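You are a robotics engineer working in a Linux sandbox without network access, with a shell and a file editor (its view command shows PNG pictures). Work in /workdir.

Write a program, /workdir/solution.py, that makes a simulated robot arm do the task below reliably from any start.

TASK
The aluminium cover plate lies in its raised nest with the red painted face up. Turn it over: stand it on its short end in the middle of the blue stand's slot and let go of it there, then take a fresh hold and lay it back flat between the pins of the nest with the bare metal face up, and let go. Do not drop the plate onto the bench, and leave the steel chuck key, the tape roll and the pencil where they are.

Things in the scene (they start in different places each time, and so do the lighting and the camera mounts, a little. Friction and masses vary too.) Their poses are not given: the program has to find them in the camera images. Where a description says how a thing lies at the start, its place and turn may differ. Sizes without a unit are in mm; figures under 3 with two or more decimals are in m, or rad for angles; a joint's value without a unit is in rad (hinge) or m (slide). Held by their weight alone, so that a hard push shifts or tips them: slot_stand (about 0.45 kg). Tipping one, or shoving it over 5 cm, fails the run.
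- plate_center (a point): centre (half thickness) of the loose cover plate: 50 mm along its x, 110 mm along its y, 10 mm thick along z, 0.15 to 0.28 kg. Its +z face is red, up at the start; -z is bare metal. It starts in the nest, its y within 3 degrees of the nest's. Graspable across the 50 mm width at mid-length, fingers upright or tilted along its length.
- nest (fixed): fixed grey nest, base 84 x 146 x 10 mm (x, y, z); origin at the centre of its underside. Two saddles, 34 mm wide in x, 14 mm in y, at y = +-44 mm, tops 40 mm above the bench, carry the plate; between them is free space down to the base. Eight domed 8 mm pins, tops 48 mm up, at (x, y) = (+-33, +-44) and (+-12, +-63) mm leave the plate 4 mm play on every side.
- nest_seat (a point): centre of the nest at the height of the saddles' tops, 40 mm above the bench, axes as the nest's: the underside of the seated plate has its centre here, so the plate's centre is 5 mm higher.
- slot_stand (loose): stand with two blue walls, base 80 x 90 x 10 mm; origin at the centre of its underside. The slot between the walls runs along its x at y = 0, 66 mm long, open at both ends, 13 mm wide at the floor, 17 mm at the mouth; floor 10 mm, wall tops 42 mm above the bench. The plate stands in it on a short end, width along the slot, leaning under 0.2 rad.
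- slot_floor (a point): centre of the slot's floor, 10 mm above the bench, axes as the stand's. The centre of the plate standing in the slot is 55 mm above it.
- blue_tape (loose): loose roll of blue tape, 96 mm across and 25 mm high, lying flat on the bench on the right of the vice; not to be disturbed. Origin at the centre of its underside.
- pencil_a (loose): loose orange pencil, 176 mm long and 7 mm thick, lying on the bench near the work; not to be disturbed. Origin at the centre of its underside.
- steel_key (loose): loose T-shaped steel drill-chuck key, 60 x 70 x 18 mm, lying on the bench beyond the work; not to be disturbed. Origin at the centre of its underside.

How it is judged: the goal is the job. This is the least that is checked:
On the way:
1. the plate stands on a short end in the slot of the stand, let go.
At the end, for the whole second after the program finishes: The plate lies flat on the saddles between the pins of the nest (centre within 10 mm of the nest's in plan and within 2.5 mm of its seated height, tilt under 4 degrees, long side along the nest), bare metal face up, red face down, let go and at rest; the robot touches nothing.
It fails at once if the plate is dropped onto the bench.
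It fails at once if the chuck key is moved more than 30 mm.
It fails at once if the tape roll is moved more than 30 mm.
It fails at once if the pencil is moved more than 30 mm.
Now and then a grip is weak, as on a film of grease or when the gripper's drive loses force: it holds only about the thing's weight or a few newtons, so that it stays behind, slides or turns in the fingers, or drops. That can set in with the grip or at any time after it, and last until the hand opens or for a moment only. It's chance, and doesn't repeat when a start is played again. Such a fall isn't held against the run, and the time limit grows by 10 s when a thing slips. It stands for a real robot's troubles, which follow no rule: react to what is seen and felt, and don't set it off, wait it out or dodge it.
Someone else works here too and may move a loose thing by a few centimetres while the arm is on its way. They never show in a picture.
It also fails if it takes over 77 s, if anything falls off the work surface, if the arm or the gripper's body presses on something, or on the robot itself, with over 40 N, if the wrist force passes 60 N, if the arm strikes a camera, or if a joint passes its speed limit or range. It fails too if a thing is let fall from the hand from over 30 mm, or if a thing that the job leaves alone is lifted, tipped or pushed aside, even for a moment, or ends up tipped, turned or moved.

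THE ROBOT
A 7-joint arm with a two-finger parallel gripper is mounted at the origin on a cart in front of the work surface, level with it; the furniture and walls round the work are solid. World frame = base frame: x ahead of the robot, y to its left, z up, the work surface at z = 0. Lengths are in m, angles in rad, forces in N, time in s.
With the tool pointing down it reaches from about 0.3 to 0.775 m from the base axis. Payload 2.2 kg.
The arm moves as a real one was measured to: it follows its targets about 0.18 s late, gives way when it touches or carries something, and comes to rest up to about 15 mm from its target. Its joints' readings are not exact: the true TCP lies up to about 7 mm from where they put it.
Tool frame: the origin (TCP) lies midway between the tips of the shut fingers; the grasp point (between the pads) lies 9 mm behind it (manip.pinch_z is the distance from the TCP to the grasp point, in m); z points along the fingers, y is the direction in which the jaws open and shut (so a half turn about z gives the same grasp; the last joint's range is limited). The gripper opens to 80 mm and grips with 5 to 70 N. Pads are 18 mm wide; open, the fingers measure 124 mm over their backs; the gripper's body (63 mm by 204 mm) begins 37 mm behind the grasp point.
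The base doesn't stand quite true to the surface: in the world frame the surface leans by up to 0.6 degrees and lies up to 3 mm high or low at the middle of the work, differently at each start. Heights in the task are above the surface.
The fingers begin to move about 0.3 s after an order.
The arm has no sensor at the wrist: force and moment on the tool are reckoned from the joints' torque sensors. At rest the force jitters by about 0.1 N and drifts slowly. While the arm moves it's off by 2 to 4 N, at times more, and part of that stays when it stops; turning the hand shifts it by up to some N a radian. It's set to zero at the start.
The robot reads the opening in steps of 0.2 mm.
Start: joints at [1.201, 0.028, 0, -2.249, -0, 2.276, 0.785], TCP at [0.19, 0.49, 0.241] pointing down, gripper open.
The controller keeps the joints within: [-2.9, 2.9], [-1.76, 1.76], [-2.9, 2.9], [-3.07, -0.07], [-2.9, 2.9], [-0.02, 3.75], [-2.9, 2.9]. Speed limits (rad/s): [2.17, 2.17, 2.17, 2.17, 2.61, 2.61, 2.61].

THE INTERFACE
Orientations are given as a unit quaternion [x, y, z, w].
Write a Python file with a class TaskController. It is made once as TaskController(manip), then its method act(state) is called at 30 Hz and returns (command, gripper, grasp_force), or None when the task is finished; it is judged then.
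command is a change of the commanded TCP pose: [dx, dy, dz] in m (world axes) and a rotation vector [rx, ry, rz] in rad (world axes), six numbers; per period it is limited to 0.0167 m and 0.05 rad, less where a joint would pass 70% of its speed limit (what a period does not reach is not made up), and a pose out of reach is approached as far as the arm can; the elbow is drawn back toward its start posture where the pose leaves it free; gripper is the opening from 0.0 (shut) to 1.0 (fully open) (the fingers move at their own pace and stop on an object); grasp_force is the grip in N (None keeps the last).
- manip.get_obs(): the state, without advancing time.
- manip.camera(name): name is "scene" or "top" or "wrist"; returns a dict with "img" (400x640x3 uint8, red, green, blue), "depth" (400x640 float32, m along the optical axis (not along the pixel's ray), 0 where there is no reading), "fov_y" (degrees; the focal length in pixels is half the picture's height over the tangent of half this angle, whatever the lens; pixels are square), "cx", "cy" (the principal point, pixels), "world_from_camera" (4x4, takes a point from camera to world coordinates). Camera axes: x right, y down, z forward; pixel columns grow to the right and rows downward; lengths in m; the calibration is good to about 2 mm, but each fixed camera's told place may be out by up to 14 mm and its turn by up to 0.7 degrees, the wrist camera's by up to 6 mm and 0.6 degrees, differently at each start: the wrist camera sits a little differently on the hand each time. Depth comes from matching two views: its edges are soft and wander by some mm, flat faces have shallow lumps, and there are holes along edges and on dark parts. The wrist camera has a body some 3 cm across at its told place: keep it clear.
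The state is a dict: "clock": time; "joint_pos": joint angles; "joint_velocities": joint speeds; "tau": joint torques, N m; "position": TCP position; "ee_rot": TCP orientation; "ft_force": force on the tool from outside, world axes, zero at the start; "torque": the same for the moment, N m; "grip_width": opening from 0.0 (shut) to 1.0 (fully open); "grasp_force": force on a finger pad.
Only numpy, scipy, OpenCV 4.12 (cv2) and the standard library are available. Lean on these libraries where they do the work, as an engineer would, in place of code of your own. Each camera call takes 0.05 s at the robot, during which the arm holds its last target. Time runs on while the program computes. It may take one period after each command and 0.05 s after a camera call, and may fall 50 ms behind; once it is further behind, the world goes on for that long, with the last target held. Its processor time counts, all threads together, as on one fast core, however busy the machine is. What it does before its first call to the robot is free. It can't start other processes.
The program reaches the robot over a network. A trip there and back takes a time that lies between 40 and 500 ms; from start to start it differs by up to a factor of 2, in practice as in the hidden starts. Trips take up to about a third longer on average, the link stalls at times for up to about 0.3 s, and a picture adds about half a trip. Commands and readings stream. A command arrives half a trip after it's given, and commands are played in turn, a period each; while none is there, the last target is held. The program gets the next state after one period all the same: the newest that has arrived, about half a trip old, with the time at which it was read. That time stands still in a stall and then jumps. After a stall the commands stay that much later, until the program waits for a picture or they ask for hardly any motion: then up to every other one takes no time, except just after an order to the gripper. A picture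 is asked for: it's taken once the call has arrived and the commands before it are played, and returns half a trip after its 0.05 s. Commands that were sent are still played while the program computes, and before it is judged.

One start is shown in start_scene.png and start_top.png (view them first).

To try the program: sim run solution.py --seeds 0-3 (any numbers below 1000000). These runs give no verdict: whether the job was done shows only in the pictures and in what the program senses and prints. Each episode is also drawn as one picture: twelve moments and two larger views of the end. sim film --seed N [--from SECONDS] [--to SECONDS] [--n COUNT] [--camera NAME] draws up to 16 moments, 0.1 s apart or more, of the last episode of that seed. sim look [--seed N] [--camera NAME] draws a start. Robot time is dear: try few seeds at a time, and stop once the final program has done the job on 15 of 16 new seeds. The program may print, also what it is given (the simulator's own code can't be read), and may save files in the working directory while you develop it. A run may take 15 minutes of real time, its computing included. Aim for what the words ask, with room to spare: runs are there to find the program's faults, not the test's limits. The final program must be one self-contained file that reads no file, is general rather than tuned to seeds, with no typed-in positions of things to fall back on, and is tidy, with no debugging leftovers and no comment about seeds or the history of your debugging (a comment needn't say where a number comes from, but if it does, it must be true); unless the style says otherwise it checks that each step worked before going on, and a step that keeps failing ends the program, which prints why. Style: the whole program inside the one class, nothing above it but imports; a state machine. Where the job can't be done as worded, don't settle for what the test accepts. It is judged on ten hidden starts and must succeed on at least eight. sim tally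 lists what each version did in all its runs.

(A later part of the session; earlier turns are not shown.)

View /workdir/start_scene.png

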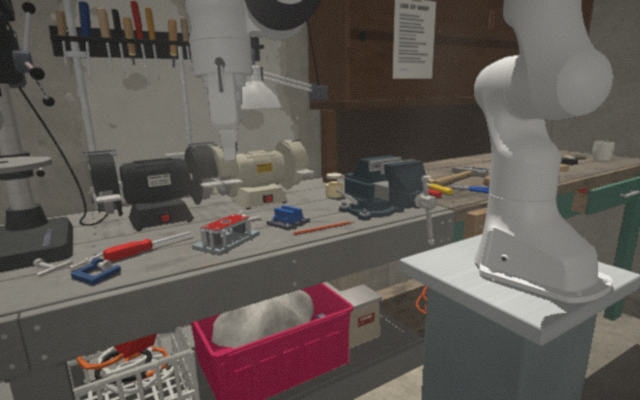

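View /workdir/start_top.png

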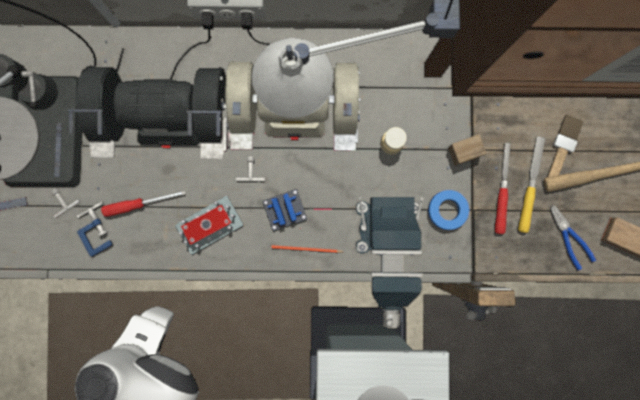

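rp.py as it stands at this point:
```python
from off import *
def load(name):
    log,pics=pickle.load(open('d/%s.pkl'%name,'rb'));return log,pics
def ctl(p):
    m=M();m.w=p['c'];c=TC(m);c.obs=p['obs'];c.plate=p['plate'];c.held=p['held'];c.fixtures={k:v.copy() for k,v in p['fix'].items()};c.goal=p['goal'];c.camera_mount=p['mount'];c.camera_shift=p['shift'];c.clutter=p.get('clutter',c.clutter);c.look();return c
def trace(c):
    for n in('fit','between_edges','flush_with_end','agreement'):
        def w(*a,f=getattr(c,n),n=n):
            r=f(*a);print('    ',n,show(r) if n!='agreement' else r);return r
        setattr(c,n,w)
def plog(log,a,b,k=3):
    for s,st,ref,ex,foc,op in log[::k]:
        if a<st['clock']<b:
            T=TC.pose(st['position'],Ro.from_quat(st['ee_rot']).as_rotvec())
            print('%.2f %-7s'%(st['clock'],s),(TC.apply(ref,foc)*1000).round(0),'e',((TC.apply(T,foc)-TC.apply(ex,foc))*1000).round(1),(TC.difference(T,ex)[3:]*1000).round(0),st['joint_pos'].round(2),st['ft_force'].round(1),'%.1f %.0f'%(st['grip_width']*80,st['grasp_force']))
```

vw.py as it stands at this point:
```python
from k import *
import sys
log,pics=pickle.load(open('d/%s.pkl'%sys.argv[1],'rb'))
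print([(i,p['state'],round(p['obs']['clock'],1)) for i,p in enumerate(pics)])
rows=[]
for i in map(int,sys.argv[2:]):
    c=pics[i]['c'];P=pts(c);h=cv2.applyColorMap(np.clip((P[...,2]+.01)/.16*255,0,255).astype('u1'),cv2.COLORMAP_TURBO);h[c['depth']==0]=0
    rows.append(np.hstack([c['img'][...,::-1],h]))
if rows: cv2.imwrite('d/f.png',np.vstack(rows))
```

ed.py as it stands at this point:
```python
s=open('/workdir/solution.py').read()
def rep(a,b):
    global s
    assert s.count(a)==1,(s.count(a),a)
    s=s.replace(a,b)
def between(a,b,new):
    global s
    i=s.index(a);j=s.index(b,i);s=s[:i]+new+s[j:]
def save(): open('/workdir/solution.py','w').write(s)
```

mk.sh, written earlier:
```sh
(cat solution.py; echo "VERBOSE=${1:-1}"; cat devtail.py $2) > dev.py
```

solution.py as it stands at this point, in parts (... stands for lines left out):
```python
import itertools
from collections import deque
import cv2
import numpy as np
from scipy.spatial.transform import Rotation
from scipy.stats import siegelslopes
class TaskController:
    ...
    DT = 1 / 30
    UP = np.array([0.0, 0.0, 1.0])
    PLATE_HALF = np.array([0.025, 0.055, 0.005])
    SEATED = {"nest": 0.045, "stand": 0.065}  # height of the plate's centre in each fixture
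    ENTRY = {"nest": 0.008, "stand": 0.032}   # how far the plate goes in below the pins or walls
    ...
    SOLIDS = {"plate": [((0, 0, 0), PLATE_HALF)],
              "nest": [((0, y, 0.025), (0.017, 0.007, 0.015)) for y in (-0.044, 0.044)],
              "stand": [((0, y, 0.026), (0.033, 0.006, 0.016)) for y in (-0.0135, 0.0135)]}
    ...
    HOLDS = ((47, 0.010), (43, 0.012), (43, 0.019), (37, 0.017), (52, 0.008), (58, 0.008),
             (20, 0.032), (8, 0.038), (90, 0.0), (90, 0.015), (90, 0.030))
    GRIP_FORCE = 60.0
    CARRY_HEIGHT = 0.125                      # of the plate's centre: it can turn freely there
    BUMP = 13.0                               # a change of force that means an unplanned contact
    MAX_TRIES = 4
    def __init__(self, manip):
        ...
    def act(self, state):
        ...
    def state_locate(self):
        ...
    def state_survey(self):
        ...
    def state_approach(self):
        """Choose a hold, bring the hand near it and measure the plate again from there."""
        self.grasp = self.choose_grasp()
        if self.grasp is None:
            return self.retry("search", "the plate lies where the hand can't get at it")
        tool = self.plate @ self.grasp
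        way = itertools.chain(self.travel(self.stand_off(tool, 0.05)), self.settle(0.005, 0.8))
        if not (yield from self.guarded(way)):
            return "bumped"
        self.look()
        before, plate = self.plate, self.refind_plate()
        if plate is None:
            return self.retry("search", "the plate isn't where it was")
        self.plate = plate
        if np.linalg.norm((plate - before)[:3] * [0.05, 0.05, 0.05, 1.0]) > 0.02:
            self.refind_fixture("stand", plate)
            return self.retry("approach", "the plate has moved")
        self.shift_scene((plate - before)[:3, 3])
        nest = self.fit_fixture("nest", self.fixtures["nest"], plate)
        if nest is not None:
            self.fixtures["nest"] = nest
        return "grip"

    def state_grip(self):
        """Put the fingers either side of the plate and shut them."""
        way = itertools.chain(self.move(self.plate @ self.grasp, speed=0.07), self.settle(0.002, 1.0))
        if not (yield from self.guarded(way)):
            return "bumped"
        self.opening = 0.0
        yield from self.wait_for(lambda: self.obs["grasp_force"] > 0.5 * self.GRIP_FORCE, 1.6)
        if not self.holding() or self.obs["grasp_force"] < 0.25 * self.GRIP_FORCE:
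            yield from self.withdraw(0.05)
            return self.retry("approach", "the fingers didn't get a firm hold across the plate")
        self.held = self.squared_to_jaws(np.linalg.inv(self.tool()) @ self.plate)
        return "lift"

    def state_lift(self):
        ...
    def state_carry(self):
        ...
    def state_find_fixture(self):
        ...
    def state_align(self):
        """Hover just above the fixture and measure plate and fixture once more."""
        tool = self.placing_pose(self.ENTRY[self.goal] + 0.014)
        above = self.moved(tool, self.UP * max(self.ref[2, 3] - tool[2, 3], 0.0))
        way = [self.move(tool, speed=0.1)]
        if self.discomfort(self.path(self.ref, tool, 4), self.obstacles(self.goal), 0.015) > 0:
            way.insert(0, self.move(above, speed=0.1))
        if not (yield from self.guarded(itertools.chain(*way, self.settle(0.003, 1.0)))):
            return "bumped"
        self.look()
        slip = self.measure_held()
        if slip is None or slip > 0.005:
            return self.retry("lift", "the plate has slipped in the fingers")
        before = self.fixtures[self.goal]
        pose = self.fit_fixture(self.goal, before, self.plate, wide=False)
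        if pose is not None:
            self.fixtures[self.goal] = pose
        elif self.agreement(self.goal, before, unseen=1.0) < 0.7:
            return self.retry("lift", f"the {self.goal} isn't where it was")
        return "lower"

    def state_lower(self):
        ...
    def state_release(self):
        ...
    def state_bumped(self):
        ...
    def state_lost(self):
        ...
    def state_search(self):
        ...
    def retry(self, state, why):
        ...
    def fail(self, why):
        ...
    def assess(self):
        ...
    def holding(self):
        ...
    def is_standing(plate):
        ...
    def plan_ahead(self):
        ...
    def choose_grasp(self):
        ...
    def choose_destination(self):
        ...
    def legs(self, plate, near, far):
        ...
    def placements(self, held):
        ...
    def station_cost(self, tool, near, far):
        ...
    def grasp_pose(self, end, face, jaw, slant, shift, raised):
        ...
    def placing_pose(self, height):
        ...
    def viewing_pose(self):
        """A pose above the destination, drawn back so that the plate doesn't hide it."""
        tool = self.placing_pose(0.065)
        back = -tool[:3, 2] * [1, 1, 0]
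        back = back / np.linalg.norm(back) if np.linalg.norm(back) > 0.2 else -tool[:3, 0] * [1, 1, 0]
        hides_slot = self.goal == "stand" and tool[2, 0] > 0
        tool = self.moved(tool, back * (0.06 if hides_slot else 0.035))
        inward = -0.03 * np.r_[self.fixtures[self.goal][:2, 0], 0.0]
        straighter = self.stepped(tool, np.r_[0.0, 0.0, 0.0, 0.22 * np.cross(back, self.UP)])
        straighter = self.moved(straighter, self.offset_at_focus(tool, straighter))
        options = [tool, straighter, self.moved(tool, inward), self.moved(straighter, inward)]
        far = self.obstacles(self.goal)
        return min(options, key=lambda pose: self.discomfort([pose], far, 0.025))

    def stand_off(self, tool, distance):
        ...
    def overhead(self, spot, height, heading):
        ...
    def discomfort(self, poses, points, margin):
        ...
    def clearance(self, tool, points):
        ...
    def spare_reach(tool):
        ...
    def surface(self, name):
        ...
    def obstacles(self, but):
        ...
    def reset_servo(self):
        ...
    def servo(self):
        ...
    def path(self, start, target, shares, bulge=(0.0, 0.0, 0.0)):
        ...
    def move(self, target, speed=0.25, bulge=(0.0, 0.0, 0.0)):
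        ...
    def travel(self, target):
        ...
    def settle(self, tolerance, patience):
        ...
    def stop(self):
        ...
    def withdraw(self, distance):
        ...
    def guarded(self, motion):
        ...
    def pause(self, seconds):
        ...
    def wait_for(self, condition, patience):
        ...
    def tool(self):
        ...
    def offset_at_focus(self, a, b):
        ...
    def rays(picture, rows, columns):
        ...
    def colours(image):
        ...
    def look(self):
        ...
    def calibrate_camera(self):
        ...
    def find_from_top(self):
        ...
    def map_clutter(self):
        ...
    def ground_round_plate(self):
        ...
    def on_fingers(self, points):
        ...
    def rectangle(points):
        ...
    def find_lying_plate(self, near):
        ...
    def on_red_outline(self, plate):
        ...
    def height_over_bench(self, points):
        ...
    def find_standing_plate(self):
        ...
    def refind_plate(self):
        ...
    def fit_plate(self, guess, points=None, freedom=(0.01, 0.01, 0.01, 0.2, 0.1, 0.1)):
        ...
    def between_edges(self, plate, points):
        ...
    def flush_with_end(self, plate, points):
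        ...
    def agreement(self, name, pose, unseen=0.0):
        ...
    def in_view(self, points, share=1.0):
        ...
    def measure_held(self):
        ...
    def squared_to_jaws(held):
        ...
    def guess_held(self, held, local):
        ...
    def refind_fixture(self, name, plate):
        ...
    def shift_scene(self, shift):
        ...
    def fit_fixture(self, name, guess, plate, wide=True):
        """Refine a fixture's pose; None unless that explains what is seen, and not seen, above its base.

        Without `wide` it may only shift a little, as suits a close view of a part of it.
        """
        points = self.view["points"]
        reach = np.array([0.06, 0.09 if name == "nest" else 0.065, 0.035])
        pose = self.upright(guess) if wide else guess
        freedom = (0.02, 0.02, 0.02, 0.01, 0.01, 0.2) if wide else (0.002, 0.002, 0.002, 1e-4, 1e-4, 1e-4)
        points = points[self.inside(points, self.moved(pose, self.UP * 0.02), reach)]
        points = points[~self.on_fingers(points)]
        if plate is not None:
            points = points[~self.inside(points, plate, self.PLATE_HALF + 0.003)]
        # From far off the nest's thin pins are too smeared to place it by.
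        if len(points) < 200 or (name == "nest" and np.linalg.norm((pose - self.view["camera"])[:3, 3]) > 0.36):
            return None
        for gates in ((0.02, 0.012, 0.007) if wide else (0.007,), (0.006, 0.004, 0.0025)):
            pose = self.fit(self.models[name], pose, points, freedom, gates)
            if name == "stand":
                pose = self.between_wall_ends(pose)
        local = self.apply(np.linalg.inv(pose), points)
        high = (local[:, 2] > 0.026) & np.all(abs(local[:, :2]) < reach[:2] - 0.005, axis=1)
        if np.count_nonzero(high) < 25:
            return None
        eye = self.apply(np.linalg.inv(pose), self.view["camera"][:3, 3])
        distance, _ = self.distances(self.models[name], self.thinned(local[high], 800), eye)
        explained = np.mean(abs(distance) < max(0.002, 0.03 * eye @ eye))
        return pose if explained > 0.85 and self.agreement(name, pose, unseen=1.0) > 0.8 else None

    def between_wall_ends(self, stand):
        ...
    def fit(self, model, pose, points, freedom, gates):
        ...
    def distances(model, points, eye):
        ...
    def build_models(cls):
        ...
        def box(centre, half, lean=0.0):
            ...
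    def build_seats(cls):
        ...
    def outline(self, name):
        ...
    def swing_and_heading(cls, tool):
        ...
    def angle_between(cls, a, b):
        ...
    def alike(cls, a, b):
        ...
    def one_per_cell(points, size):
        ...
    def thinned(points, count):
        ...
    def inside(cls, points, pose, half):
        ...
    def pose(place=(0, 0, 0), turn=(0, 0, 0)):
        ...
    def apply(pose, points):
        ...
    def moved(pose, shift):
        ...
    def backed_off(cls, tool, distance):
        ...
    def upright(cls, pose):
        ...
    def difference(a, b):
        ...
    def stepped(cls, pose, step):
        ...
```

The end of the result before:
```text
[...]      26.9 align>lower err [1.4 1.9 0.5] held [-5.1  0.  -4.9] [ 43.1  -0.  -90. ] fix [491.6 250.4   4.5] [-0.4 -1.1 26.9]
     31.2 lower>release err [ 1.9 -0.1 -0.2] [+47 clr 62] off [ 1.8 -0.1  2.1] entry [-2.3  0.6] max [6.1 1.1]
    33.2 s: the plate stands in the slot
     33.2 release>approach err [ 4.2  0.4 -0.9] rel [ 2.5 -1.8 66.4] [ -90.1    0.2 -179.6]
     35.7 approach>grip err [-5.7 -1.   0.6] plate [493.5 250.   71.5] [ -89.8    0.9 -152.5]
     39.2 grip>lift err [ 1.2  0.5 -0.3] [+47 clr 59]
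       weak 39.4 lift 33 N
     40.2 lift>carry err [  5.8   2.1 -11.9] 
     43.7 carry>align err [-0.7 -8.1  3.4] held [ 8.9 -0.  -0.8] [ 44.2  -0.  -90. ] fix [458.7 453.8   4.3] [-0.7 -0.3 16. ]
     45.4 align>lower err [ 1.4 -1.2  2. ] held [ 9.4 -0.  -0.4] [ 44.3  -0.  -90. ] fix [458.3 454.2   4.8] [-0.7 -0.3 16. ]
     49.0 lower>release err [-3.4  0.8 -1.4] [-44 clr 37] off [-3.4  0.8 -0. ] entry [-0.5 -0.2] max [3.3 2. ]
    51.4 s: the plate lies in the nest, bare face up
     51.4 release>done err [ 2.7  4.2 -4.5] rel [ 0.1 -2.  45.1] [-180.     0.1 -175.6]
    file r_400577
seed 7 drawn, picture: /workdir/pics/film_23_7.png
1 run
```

```bash
cd /workdir; python3 - <<'E'
from rp import *
log,pics=load('r_400577');print(*[(i,p['state'],show(p['fix'].get('nest'))) for i,p in enumerate(pics)],sep='\n')
def pl(a,b):
  for s,st,ref,ex,foc,op in log[::3]:
    if a<st['clock']<b:
        T=TC.pose(st['position'],Ro.from_quat(st['ee_rot']).as_rotvec())
        print('%.2f'%st['clock'],(TC.apply(ref,foc)*1000).round(0),'e',((TC.apply(T,foc)-TC.apply(ex,foc))*1000).round(1),(TC.difference(T,ex)[3:]*1000).round(0),(st['joint_velocities']*1000).round(),st['ft_force'].round(1))
pl(26.5,31.3);pl(45.4,49.1)
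E
python3 vw.py r_400577 5 6 13 >/dev/null
```

View /workdir/d/f.png

```text
(0, 'locate', None)
(1, 'locate', None)
(2, 'survey', '[450.9 456.5   0. ] rot [ 0.   0.  10.7]')
(3, 'approach', '[465.8 453.1   4.5] rot [-0.3 -1.7 10.6]')
(4, 'lift', '[454.3 455.    3.4] rot [-0.9 -1.1 12.2]')
(5, 'search', '[454.3 455.    3.4] rot [-0.9 -1.1 12.2]')
(6, 'approach', '[461.9 456.5   6. ] rot [-0.2 -1.6 12. ]')
(7, 'lift', '[453.5 455.7   2.8] rot [-0.5 -1.  12. ]')
(8, 'carry', '[453.5 455.7   2.8] rot [-0.5 -1.  12. ]')
(9, 'align', '[454.4 449.4   6. ] rot [-0.5 -1.  12. ]')
(10, 'release', '[454.4 449.4   6. ] rot [-0.5 -1.  12. ]')
(11, 'approach', '[454.9 450.    6.6] rot [-0.5 -1.  12. ]')
(12, 'lift', '[454.5 449.8   6.6] rot [-0.5 -1.  12. ]')
(13, 'carry', '[454.5 449.8   6.6] rot [-0.5 -1.  12. ]')
(14, 'align', '[458.7 453.8   4.3] rot [-0.7 -0.3 16. ]')
(15, 'release', '[458.3 454.2   4.8] rot [-0.7 -0.3 16. ]')
26.57 [492. 251.  61.] e [3.  2.1 1.2] [ 14. -13. -24.] [  0.   0.   0. -16. -21.   8.   1.] [-2.1  3.9 -4.4]
26.70 [492. 251.  61.] e [2.4 2.2 1. ] [ 12. -13. -22.] [  1.  -1.  -0. -14. -20.   7.  -0.] [-1.1  2.4 -4.8]
26.80 [492. 251.  61.] e [1.9 2.1 0.8] [ 11. -12. -20.] [  1.   0.   1. -12. -19.   7.  -1.] [-0.7  2.7 -5.1]
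26.90 [492. 251.  61.] e [1.6 1.9 0.5] [ 10. -12. -18.] [ -1.   1.  -1. -13. -16.   6.   1.] [-0.6  2.1 -4.1]
27.23 [492. 250.  61.] e [ 1.   1.  -0.3] [  7. -11. -14.] [ 1.  1.  1. -7. -7.  4.  0.] [-1.   2.1 -4. ]
27.33 [491. 250.  59.] e [ 0.9  1.  -0.3] [  7. -11. -14.] [-0.  1.  1. -1. -3.  3. -1.] [-1.1  1.8 -4.1]
27.43 [491. 250.  55.] e [1.  0.9 0.1] [  6. -11. -14.] [-0. -0. -1. -2. -2.  2.  1.] [-1.1  1.8 -4.3]
27.52 [491. 250.  53.] e [ 0.9  0.9 -0. ] [  6. -11. -13.] [ 3. -1. -2. -8. -5. 13.  1.] [-1.3  2.  -4.6]
27.62 [491. 250.  52.] e [ 0.6  0.9 -0.2] [  7. -10. -12.] [  0.   0.  -1. -22.  -6.  30.   0.] [-1.2  2.2 -3.5]
27.73 [491. 250.  52.] e [-0.1  0.7  0.3] [  7.  -8. -10.] [ -0.  19.  -1. -28.  -6.  44.   0.] [-0.8  0.9 -3.4]
27.83 [491. 250.  52.] e [-0.8  0.3  0.5] [ 7. -5. -7.] [ -2.  35.   1. -18.  -7.  37.  -1.] [-1.4  0.7 -2.6]
27.86 [491. 250.  52.] e [-0.9  0.2 -0.1] [ 6. -4. -7.] [ 1. 37. -1. -9. -6. 32. -0.] [-1.7  0.9 -2.9]
28.03 [491. 250.  52.] e [-1.2 -0.2  0.2] [ 4. -2. -4.] [ 1. 13. -0. -0. -4.  9.  0.] [-1.4  1.1 -2.7]
28.11 [491. 250.  52.] e [-1.2 -0.3  0.2] [ 4. -2. -4.] [-1.  2.  1.  0. -2.  2. -0.] [-2.   0.9 -2.6]
28.22 [491. 250.  52.] e [-1.1 -0.3  0.2] [ 3. -2. -4.] [-0.  1.  0.  0. -3. -0. -1.] [-2.   1.  -2.4]
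28.31 [491. 250.  52.] e [-1.1 -0.3  0.4] [ 3. -2. -4.] [-0. -3.  0.  0.  1. -2. -1.] [-1.8  1.2 -2.4]
28.43 [491. 250.  52.] e [-1.  -0.3  0.9] [ 3. -2. -4.] [ 0. -1.  1. -1. -3. -2. -2.] [-1.9  1.  -2.5]
28.52 [491. 250.  52.] e [-1.  -0.3  1.1] [ 3. -2. -3.] [ 1. -1.  1. -0. -1. -1.  0.] [-1.9  1.1 -2.3]
28.61 [491. 250.  52.] e [-1.  -0.2  1.2] [ 3. -2. -3.] [-0.  0. -1.  0. -1. -0.  1.] [-1.8  1.5 -2.5]
28.73 [491. 250.  52.] e [-1.  -0.2  1.2] [ 3. -2. -3.] [-1.  1. -1. -1. -1.  1. -1.] [-2.1  1.6 -2.5]
28.82 [491. 250.  52.] e [-1.  -0.2  1.2] [ 3. -2. -3.] [-0.  3. -2. -0. -1.  2.  1.] [-1.9  1.8 -2.8]
28.93 [491. 250.  52.] e [-1.  -0.2  1. ] [ 3. -2. -3.] [ 0.  6.  1. -0.  1.  2. -2.] [-2.1  1.8 -2.5]
29.03 [491. 250.  52.] e [-1.1 -0.2  0.7] [ 3. -2. -3.] [ 1.  6. -2. -1.  0.  3. -0.] [-1.7  1.8 -3.3]
29.13 [491. 250.  52.] e [-1.1 -0.3  0.4] [ 3. -2. -2.] [-0.  6.  0. -2. -1.  2.  1.] [-0.9  2.3 -3.7]
29.22 [491. 250.  52.] e [-1.1 -0.3  0.3] [ 3. -1. -2.] [ 1.  4. -0. -2.  1.  2.  0.] [-1.2  2.4 -3.7]
29.33 [491. 250.  50.] e [-1.2 -0.3  0.1] [ 3. -1. -2.] [-0.  1.  1. -1.  0.  1.  1.] [-1.5  2.1 -3.3]
29.43 [491. 250.  47.] e [-1.2 -0.3 -0. ] [ 3. -1. -2.] [ 1.  1. -0. -1. -0.  2.  0.] [-1.   2.1 -3.8]
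29.52 [491. 250.  45.] e [-1.2 -0.3 -0.1] [ 3. -1. -2.] [ 2.  9. -1.  1.  1.  9.  1.] [-1.1  2.6 -3.5]
29.62 [491. 250.  42.] e [-1.4 -0.3 -0.2] [ 3. -0. -1.] [ 0. 23.  2. -1. -0. 21.  2.] [-2.5  2.3 -2.7]
29.73 [491. 250.  39.] e [-1.7 -0.3  0. ] [2. 1. 0.] [-0. 45.  0.  1.  0. 40.  1.] [-3.2  1.8 -3.6]
29.82 [491. 250.  36.] e [-2.3 -0.4 -0.1] [2. 3. 2.] [ 1. 57. -1. -1. -1. 44.  1.] [-2.5  2.8 -3.5]
29.93 [491. 250.  33.] e [-3.  -0.7  0.3] [0. 6. 5.] [ 1. 65.  2. -0.  1. 50. -1.] [-2.1  1.8 -3.3]
30.02 [491. 250.  30.] e [-3.7 -1.  -0.1] [-1.  9.  7.] [-1. 63. -1. -1.  0. 48. -1.] [-2.5  2.3 -2.6]
30.13 [491. 250.  27.] e [-4.5 -1.4  0.3] [-2. 12. 10.] [-2. 58.  2. -1. -0. 48.  1.] [-4.1  3.1 -2.9]
30.23 [491. 250.  24.] e [-5.1 -1.6 -0.4] [-3. 15. 12.] [-0. 59.  3.  0.  0. 46. -1.] [-3.3  4.5 -2.7]
30.33 [491. 250.  21.] e [-5.8 -1.8 -0.6] [-4. 17. 14.] [-0. 60. -1.  7.  2. 43.  0.] [-3.9  2.  -3.8]
30.43 [491. 250.  18.] e [-5.9 -1.8 -0.1] [-5. 19. 16.] [-3. 68. -2. 27. -1. 41.  2.] [-1.8  2.8 -3. ]
30.50 [491. 250.  15.] e [-5.6 -1.7 -0.1] [-5. 20. 18.] [-5. 74. -5. 38.  0. 39.  2.] [-3.4  3.4 -2.2]
30.62 [492. 250.  12.] e [-4.5 -1.6 -0.4] [-6. 20. 20.] [-5. 81. -7. 47.  0. 41. -2.] [-4.6  2.9 -3.2]
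30.73 [492. 250.   9.] e [-3.3 -1.5 -0.4] [-7. 20. 21.] [-6. 87. -8. 49. -1. 40. -0.] [-3.9  4.2 -4.2]
30.83 [492. 250.   7.] e [-2.2 -1.5 -0.2] [-8. 20. 23.] [-4. 90. -9. 49.  0. 37. 20.] [-2.8  1.4 -4.3]
30.93 [491. 250.  16.] e [-1.3 -1.5 -0.5] [-9. 18. 22.] [  1.  33. -19.  51.  20.  -5.  48.] [-5.5  1.6  8.1]
31.02 [491. 250.  16.] e [ 0.2 -0.8 -0.4] [-8. 15. 21.] [-1. 27. -7. 36.  1.  1. 32.] [-4.3  0.9  2.1]
31.11 [491. 250.  16.] e [ 1.1 -0.4  0.5] [-7. 12. 19.] [-0. 18. -3. 24.  1.  2. 32.] [-3.3  1.4  0.7]
31.23 [491. 250.  16.] e [ 1.8 -0.1  0.8] [-6. 10. 18.] [-0. -0. -1.  3. -0.  0.  1.] [-1.3  1.6 -4.2]
45.72 [458. 454.  71.] e [2.1 1.9 1.1] [  6.   3. -13.] [  0.   1.   7.  -2. -13.   1.  -0.] [ 0.3  0.1 -2.2]
45.80 [458. 453.  68.] e [2.  2.1 1.2] [  6.   3. -12.] [ 1.  1.  3. -2. -4. -1. -0.] [-0.  -0.4 -1.8]
45.91 [458. 453.  65.] e [1.9 1.8 1.7] [  5.   2. -12.] [-0.  0.  0. -0. -6. -0. -1.] [ 0.2 -1.  -1.4]
46.02 [458. 453.  64.] e [1.7 1.1 2.1] [  5.   2. -13.] [  0.  15.   1.  -0.  -3.  -0. -15.] [-0.5 -0.6 -1.2]
46.12 [458. 453.  64.] e [1.  0.5 0.8] [  4.   3. -11.] [ -1.  43.   0.   0.   1.  -1. -35.] [-0.  -1.  -1.2]
46.22 [458. 453.  64.] e [-0.3 -0.1 -0.3] [ 3.  5. -9.] [  0.  54.   1.  -0.  -7.   0. -33.] [-0.8 -0.7 -2.2]
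46.32 [458. 453.  64.] e [-1.3 -0.3  0.3] [ 2.  7. -6.] [  1.  38.   0.   6. -19.   1. -13.] [-1.4  0.  -2.8]
46.42 [458. 453.  64.] e [-1.6 -0.3  0.2] [ 1.  8. -4.] [ -2.  18.   2.  12. -25.   2.  -1.] [-1.3 -1.7 -1.8]
46.48 [458. 453.  64.] e [-1.5 -0.2  0.1] [ 1.  7. -3.] [ -3.   5.   7.  13. -26.  -1.  -1.] [-0.9 -2.1 -1.7]
46.62 [458. 453.  64.] e [-0.9  0.2  1.2] [ 2.  4. -1.] [-10.  -2.  11.   8. -22.  -0.  -0.] [-0.1 -1.8 -2.7]
46.72 [458. 453.  64.] e [-0.5  0.3  2.4] [2. 3. 0.] [-16.   0.  16.   4. -19.   1.   2.] [-1.2 -2.1 -2.6]
46.82 [458. 453.  64.] e [-0.3  0.3  2.9] [2. 3. 1.] [-17.   6.  13.   0. -18.  -1.   0.] [-1.4 -1.7 -2.8]
46.91 [458. 453.  64.] e [-0.3  0.2  3. ] [3. 3. 2.] [-18.  11.  14.   0. -15.  -2.   0.] [-0.8 -1.8 -3.3]
47.00 [458. 453.  64.] e [-0.4  0.1  2.8] [3. 3. 2.] [-17.  14.  13.   1. -12.   1.   1.] [-1.7 -1.6 -3. ]
47.11 [458. 453.  64.] e [-0.5 -0.1  2.2] [3. 4. 2.] [-16.  16.  16.   3. -15.  13.  -1.] [-1.4 -1.1 -2.6]
47.20 [458. 453.  64.] e [-0.5 -0.1  1.7] [2. 4. 2.] [-15.  18.  17.   3. -15.  14.   0.] [-1.1 -1.1 -1.5]
47.32 [458. 453.  64.] e [-0.5 -0.1  1.1] [2. 3. 2.] [-13.  17.  17.   4. -12.  16.  -1.] [-1.5 -1.3 -0.4]
47.42 [458. 453.  64.] e [-0.4 -0.1  0.7] [2. 3. 2.] [-12.  12.  16.   5. -13.  16.   1.] [-0.8 -1.1 -0.8]
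47.52 [458. 453.  64.] e [-0.3  0.   0.6] [2. 2. 2.] [-16.  10.  17.   2. -13.  13.   0.] [-0.7 -1.1 -0.9]
47.62 [458. 453.  62.] e [-0.2  0.   0.5] [2. 1. 3.] [-13.   7.  17.   1. -11.  12.   0.] [-0.7 -0.8 -1.7]
47.71 [458. 453.  60.] e [-0.1  0.1  0.4] [2. 1. 3.] [-14.   8.  15.  -0. -12.  11.   0.] [-0.1 -1.  -1.5]
47.82 [458. 453.  57.] e [-0.   0.1  0.2] [2. 0. 3.] [-13.  12.  13.  -1. -10.  18.   1.] [-0.3 -0.7 -1.8]
47.86 [458. 453.  54.] e [-0.  0. -0.] [2. 0. 2.] [-13.  18.  15.   0. -10.  23.   0.] [-0.2 -0.3 -1.4]
48.02 [458. 453.  51.] e [-0.2 -0.2 -0.3] [0. 1. 1.] [-10.  51.  12.  15. -10.  33.  -1.] [-1.7  0.1  0.2]
48.10 [458. 453.  48.] e [-0.4 -0.3 -0.1] [-1.  2. -0.] [ -7.  58.  11.  18. -11.  31.  -3.] [-1.   1.  -1.1]
48.19 [458. 453.  45.] e [-0.5 -0.3  0.2] [-2.  3. -1.] [-13.  57.  21.  24.  -3.  27. -24.] [-2.9  0.6  1.5]
48.29 [458. 453.  43.] e [-0.7  0.1 -0.2] [-0.  4. -0.] [-21.   8.  25.   1.  -2.   3.  -6.] [-3.1 -2.8  2.2]
48.40 [458. 453.  42.] e [-0.8  0.2 -0.4] [ 1.  3. -0.] [-19.  13.  24.  -1.  -2.  20. -20.] [-2.9 -2.7  4. ]
48.51 [458. 453.  42.] e [-0.9  0.4  0.2] [2. 2. 1.] [-23.  13.  27.  -0.  -2.  12. -19.] [-3.9 -2.7  5.1]
48.62 [458. 453.  42.] e [-1.2  0.6  2.7] [3. 2. 2.] [-18.  14.  26.   0.  -8.  10. -12.] [-4.3 -3.2  7.3]
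48.72 [458. 453.  52.] e [-1.6  0.9  5.4] [4. 2. 3.] [-14.  14.  23.  -0. -15.   9.  -4.] [-4.1 -2.7  7.7]
48.82 [458. 453.  52.] e [-2.2  1.2  7.6] [4. 3. 4.] [ -5.  34.  16.   1. -14.  -4.   0.] [-7.4 -5.2  8.3]
48.92 [458. 453.  52.] e [-3.5  1.   3.7] [1. 6. 5.] [  0. 115.   3.  25. -37.  66. -12.] [-2.5 -1.8  0.4]
49.01 [458. 453.  52.] e [-3.4  0.8  0.5] [2. 6. 5.] [-21.   8.  22.  -1. -22.   4.   1.] [-8.1 -4.3  1.6]
```

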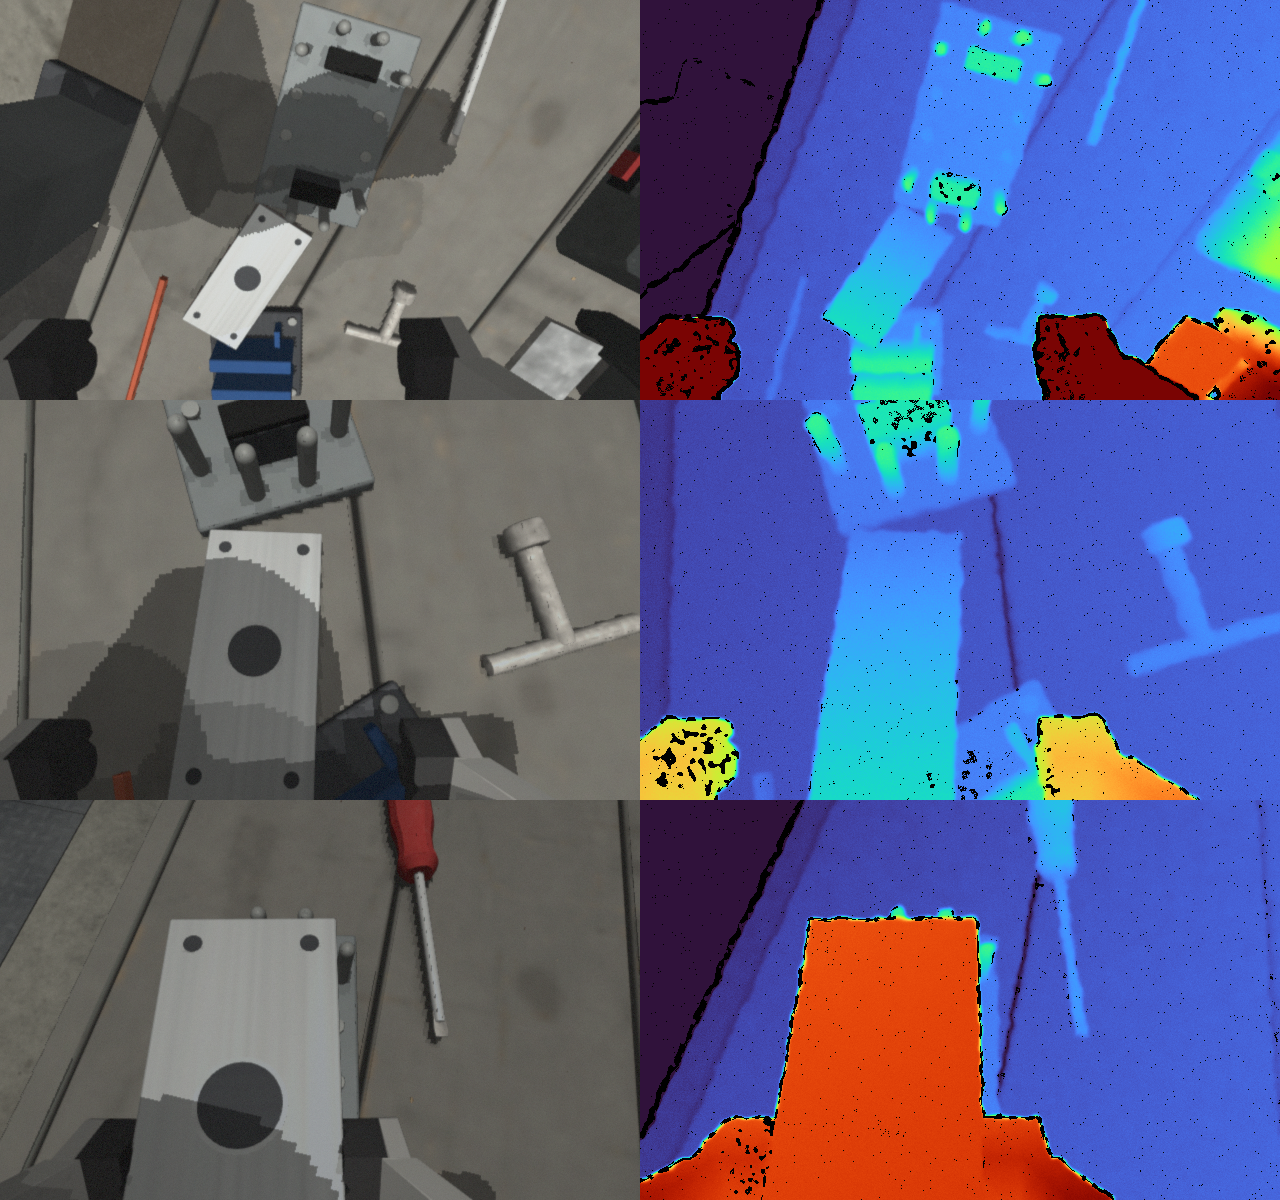

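```bash
cd /workdir; python3 - <<'E'
from ed import *
between('''        tool = self.placing_pose(0.065)''','''        straighter = self.stepped''','''        tool = self.placing_pose(self.ENTRY[self.goal] + 0.055)
        back = -tool[:3, 2] * [1, 1, 0]
        back = back / np.linalg.norm(back) if np.linalg.norm(back) > 0.2 else -tool[:3, 0] * [1, 1, 0]
        inward = -0.03 * np.r_[self.fixtures[self.goal][:2, 0], 0.0]
        if tool[2, 0] > -0.2:  # the camera is on the upper side and has to look past the plate
            tool = self.moved(tool, 0.06 * back + 1.3 * inward * (self.goal == "nest"))
        else:
            tool = self.moved(tool, 0.045 * back)
''')
between('''        above = self.moved(tool, self.UP * max''','''            return "bumped"''','''        above = self.moved(tool, self.UP * max(self.ref[2, 3] - tool[2, 3], 0.0))
        # Coming straight down takes up the joints' slack before the plate goes in.
        way = itertools.chain(self.move(above, speed=0.15), self.move(tool, speed=0.1), self.settle(0.003, 0.9))
        if not (yield from self.guarded(way)):
''')
rep("        freedom = (0.02, 0.02, 0.02, 0.01, 0.01, 0.2) if wide else (0.002, 0.002, 0.002, 1e-4, 1e-4, 1e-4)\n",
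'''        freedom = (0.02, 0.02, 0.02, 0.01, 0.01, 0.012 if name == "nest" else 0.2)
        if not wide:
            freedom = (0.002, 0.002, 0.002, 1e-4, 1e-4, 1e-4)
''')
save()
E
sh mk.sh 0; sim run dev.py --seeds 200-205
```

```text
seed 200: ran (43.98 s, 0.56 s of it while the program computed)
  peaks (forces smoothed over 0.04 s; joint_speed as a share of its limit): {'wrist_N': 6.36, 'joint_speed': 0.63}
  printed:
     9.3 grip>lift err [ 0.6 -0.4 -0.1] [-42 clr 25]
     19.7 lower>release err [ 1.   0.2 -0.8] [+47 clr 41] off [0.9 0.1 1.5] entry [0.2 0.6] max [2.2 1.9]
    21.9 s: the plate stands in the slot
     21.9 release>approach err [-1.5  0.5 -0.9] rel [ 2.4  0.3 64.2] [-90.   -0.2   0.2]
     29.4 grip>lift err [1.3 1.  0. ] [-46 clr 44]
     39.6 lower>release err [-1.7 -1.6 -0.6] [+43 clr 24] off [-1.7 -1.6 -0.2] entry [-0.5 -0.5] max [2.1 1.3]
    42.0 s: the plate lies in the nest, bare face up
     42.0 release>done err [ 4.6  0.3 -3.1] rel [-2.2 -1.3 44.7] [-179.8    0.4   -0. ]
    file r_390716
seed 201: ran (52.15 s, 0.65 s of it while the program computed)
  peaks (forces smoothed over 0.04 s; joint_speed as a share of its limit): {'wrist_N': 11.94, 'joint_speed': 0.57}
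  printed:
     9.9 grip>lift err [ 0.  -0.2  0.3] [-37 clr 26]
       weak 10.1 lift 20 N
    11.2 s: the plate has slipped out of the fingers; going on with 'search'
    13.1 s: the plate needs another hold; going on with 'approach'
     18.5 grip>lift err [ 1.1 -0.1  1.8] [-37 clr 26]
     29.3 lower>release err [ 1.2  0.1 -0.9] [+52 clr 100] off [1.  0.  2.4] entry [-1.5 -0.7] max [3.7 2.4]
    31.4 s: the plate stands in the slot
     31.4 release>approach err [-0.1  1.   2.1] rel [ 1.2  0.4 64.5] [-89.9  -0.1   0.5]
     38.2 grip>lift err [2.2 1.4 1.1] [-46 clr 63]
     47.8 lower>release err [-3.  -1.5 -0.4] [+43 clr 43] off [-3.  -1.6  0.6] entry [-1.5 -0.1] max [3.6 0.5]
    50.2 s: the plate lies in the nest, bare face up
     50.2 release>done err [ 5.3  1.8 -2.1] rel [-0.1 -1.  45.3] [-180.    -0.    -0.5]
    file r_372261
seed 202: ran (41.9 s, 0.43 s of it while the program computed)
  peaks (forces smoothed over 0.04 s; joint_speed as a share of its limit): {'wrist_N': 6.39, 'joint_speed': 0.56}
  printed:
     8.7 grip>lift err [1.8 0.1 1. ] [-42 clr 42]
     19.1 lower>release err [ 0.3 -0.9 -0.1] [+47 clr 88] off [ 0.2 -0.9  2.1] entry [-1.  -0.3] max [4.4 1.9]
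    21.1 s: the plate stands in the slot
     21.1 release>approach err [-0.1  2.   0. ] rel [ 0.3 -0.8 63.6] [-89.9   0.2   0.3]
     28.1 grip>lift err [ 0.6 -0.4  0.3] [-57 clr 55]
     38.0 lower>release err [-1.2 -1.7 -1.1] [+32 clr 52] off [-1.2 -1.7 -0.1] entry [-0.2 -0.5] max [2.  1.1]
    40.1 s: the plate lies in the nest, bare face up
     40.1 release>done err [ 2.8 -0.2 -0.3] rel [-2.  -1.3 45. ] [-179.9   -0.     0.1]
    file r_414677
seed 203: ran (47.11 s, 0.66 s of it while the program computed)
  peaks (forces smoothed over 0.04 s; joint_speed as a share of its limit): {'wrist_N': 6.32, 'joint_speed': 0.57}; upsets: ['slot_stand was moved 23 mm at 12.9 s']
  printed:
     9.5 grip>lift err [ 1.7 -0.1  0.7] [-42 clr 22]
     21.0 lower>release err [ 1.1  1.1 -0.7] [+48 clr 35] off [1.1 1.1 1.6] entry [-2.2 -1.6] max [2.9 2.5]
    23.2 s: the plate stands in the slot
     23.2 release>approach err [ 0.   1.2 -1.1] rel [ 2.5  0.2 64.6] [-89.5  -0.4   0.1]
     31.5 grip>lift err [1.6 0.8 0.7] [-45' clr 38]
     42.3 lower>release err [-2.1 -0.  -1.7] [-42 clr 29] off [-2.1  0.  -0.3] entry [-0.6  0.7] max [2.6 0.6]
    45.1 s: the plate lies in the nest, bare face up
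     45.1 release>done err [ 8.7  4.6 -2.5] rel [ 0.5 -2.3 44.9] [-180.    -0.  -179.2]
    file r_377133
seed 204: ran (54.14 s, 0.6 s of it while the program computed)
  peaks (forces smoothed over 0.04 s; joint_speed as a share of its limit): {'wrist_N': 21.04, 'joint_speed': 0.57}
  printed:
     9.2 grip>lift err [1.7 0.  0.7] [-42 clr 50]
       weak 9.4 lift 25 N
    10.3 s: the plate has slipped out of the fingers; going on with 'search'
    12.4 s: the plate needs another hold; going on with 'approach'
     18.3 grip>lift err [ 0.5  0.7 -0.1] [-42 clr 45]
    20.1 s: the hand or the plate has met something; going on with 'lift'
     30.7 lower>release err [ 1.1  0.6 -0.7] [+48 clr 67] off [1.  0.6 1.6] entry [-1.8 -1.3] max [2.2 1.9]
    32.7 s: the plate stands in the slot
     32.7 release>approach err [-2.1  1.   4.3] rel [ 2.  -0.3 63.7] [-89.9   0.7   0.4]
     40.0 grip>lift err [1.3 1.  0.3] [-51 clr 36]
     50.1 lower>release err [-2.4 -1.6 -0.9] [+38 clr 23] off [-2.4 -1.6 -0.4] entry [-1.7 -0.8] max [3.1 1.4]
    52.4 s: the plate lies in the nest, bare face up
     52.4 release>done err [ 3.7 -1.  -1.3] rel [ 0.8 -0.1 44.8] [179.9   0.1  -0.7]
    file r_384309
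seed 205: ran (64.13 s, 0.79 s of it while the program computed)
  peaks (forces smoothed over 0.04 s; joint_speed as a share of its limit): {'wrist_N': 8.75, 'joint_speed': 0.68}; upsets: ['slot_stand was moved 21 mm at 7.6 s']
  printed:
     9.2 grip>lift err [2.3 0.5 0.8] [-42 clr 39]
     20.6 lower>release err [ 1.1  0.9 -0.7] [+47 clr 26] off [1.  0.9 1.5] entry [-1.  -0.5] max [1.4 0.7]
    22.6 s: the plate stands in the slot
     22.6 release>approach err [-2.6 -0.7  7.4] rel [ 2.2 -0.2 64.1] [-89.9  -0.1   0. ]
     30.4 grip>lift err [1.3 0.8 1.6] [-20' clr 23]
     41.6 lower>release err [-0.2 -0.2  0.4] [+20 clr 36] off [-0.3 -0.2  0.8] entry [0.1 0.2] max [1.  0.5]
    43.6 s: the plate stands in the slot
     43.6 release>approach err [-0.2 -0.1  1. ] rel [ 1.1 -0.6 64.7] [-90.    0.5 179.3]
     49.7 grip>lift err [-0.1  0.   0.2] [+47 clr 21]
     59.6 lower>release err [-0.4 -0.6 -1. ] [-42 clr 47] off [-0.5 -0.6 -0. ] entry [-0.2 -0.1] max [0.9 0.5]
    62.2 s: the plate lies in the nest, bare face up
     62.2 release>done err [ 3.6  3.4 -4.6] rel [ 1.7  1.  44.9] [180.    0.  179.9]
    file r_380944
seed 200 drawn, picture: /workdir/pics/film_29_200.png
seed 201 drawn, picture: /workdir/pics/film_29_201.png
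seed 202 drawn, picture: /workdir/pics/film_29_202.png
seed 203 drawn, picture: /workdir/pics/film_29_203.png
seed 204 drawn, picture: /workdir/pics/film_29_204.png
seed 205 drawn, picture: /workdir/pics/film_29_205.png
6 run
```

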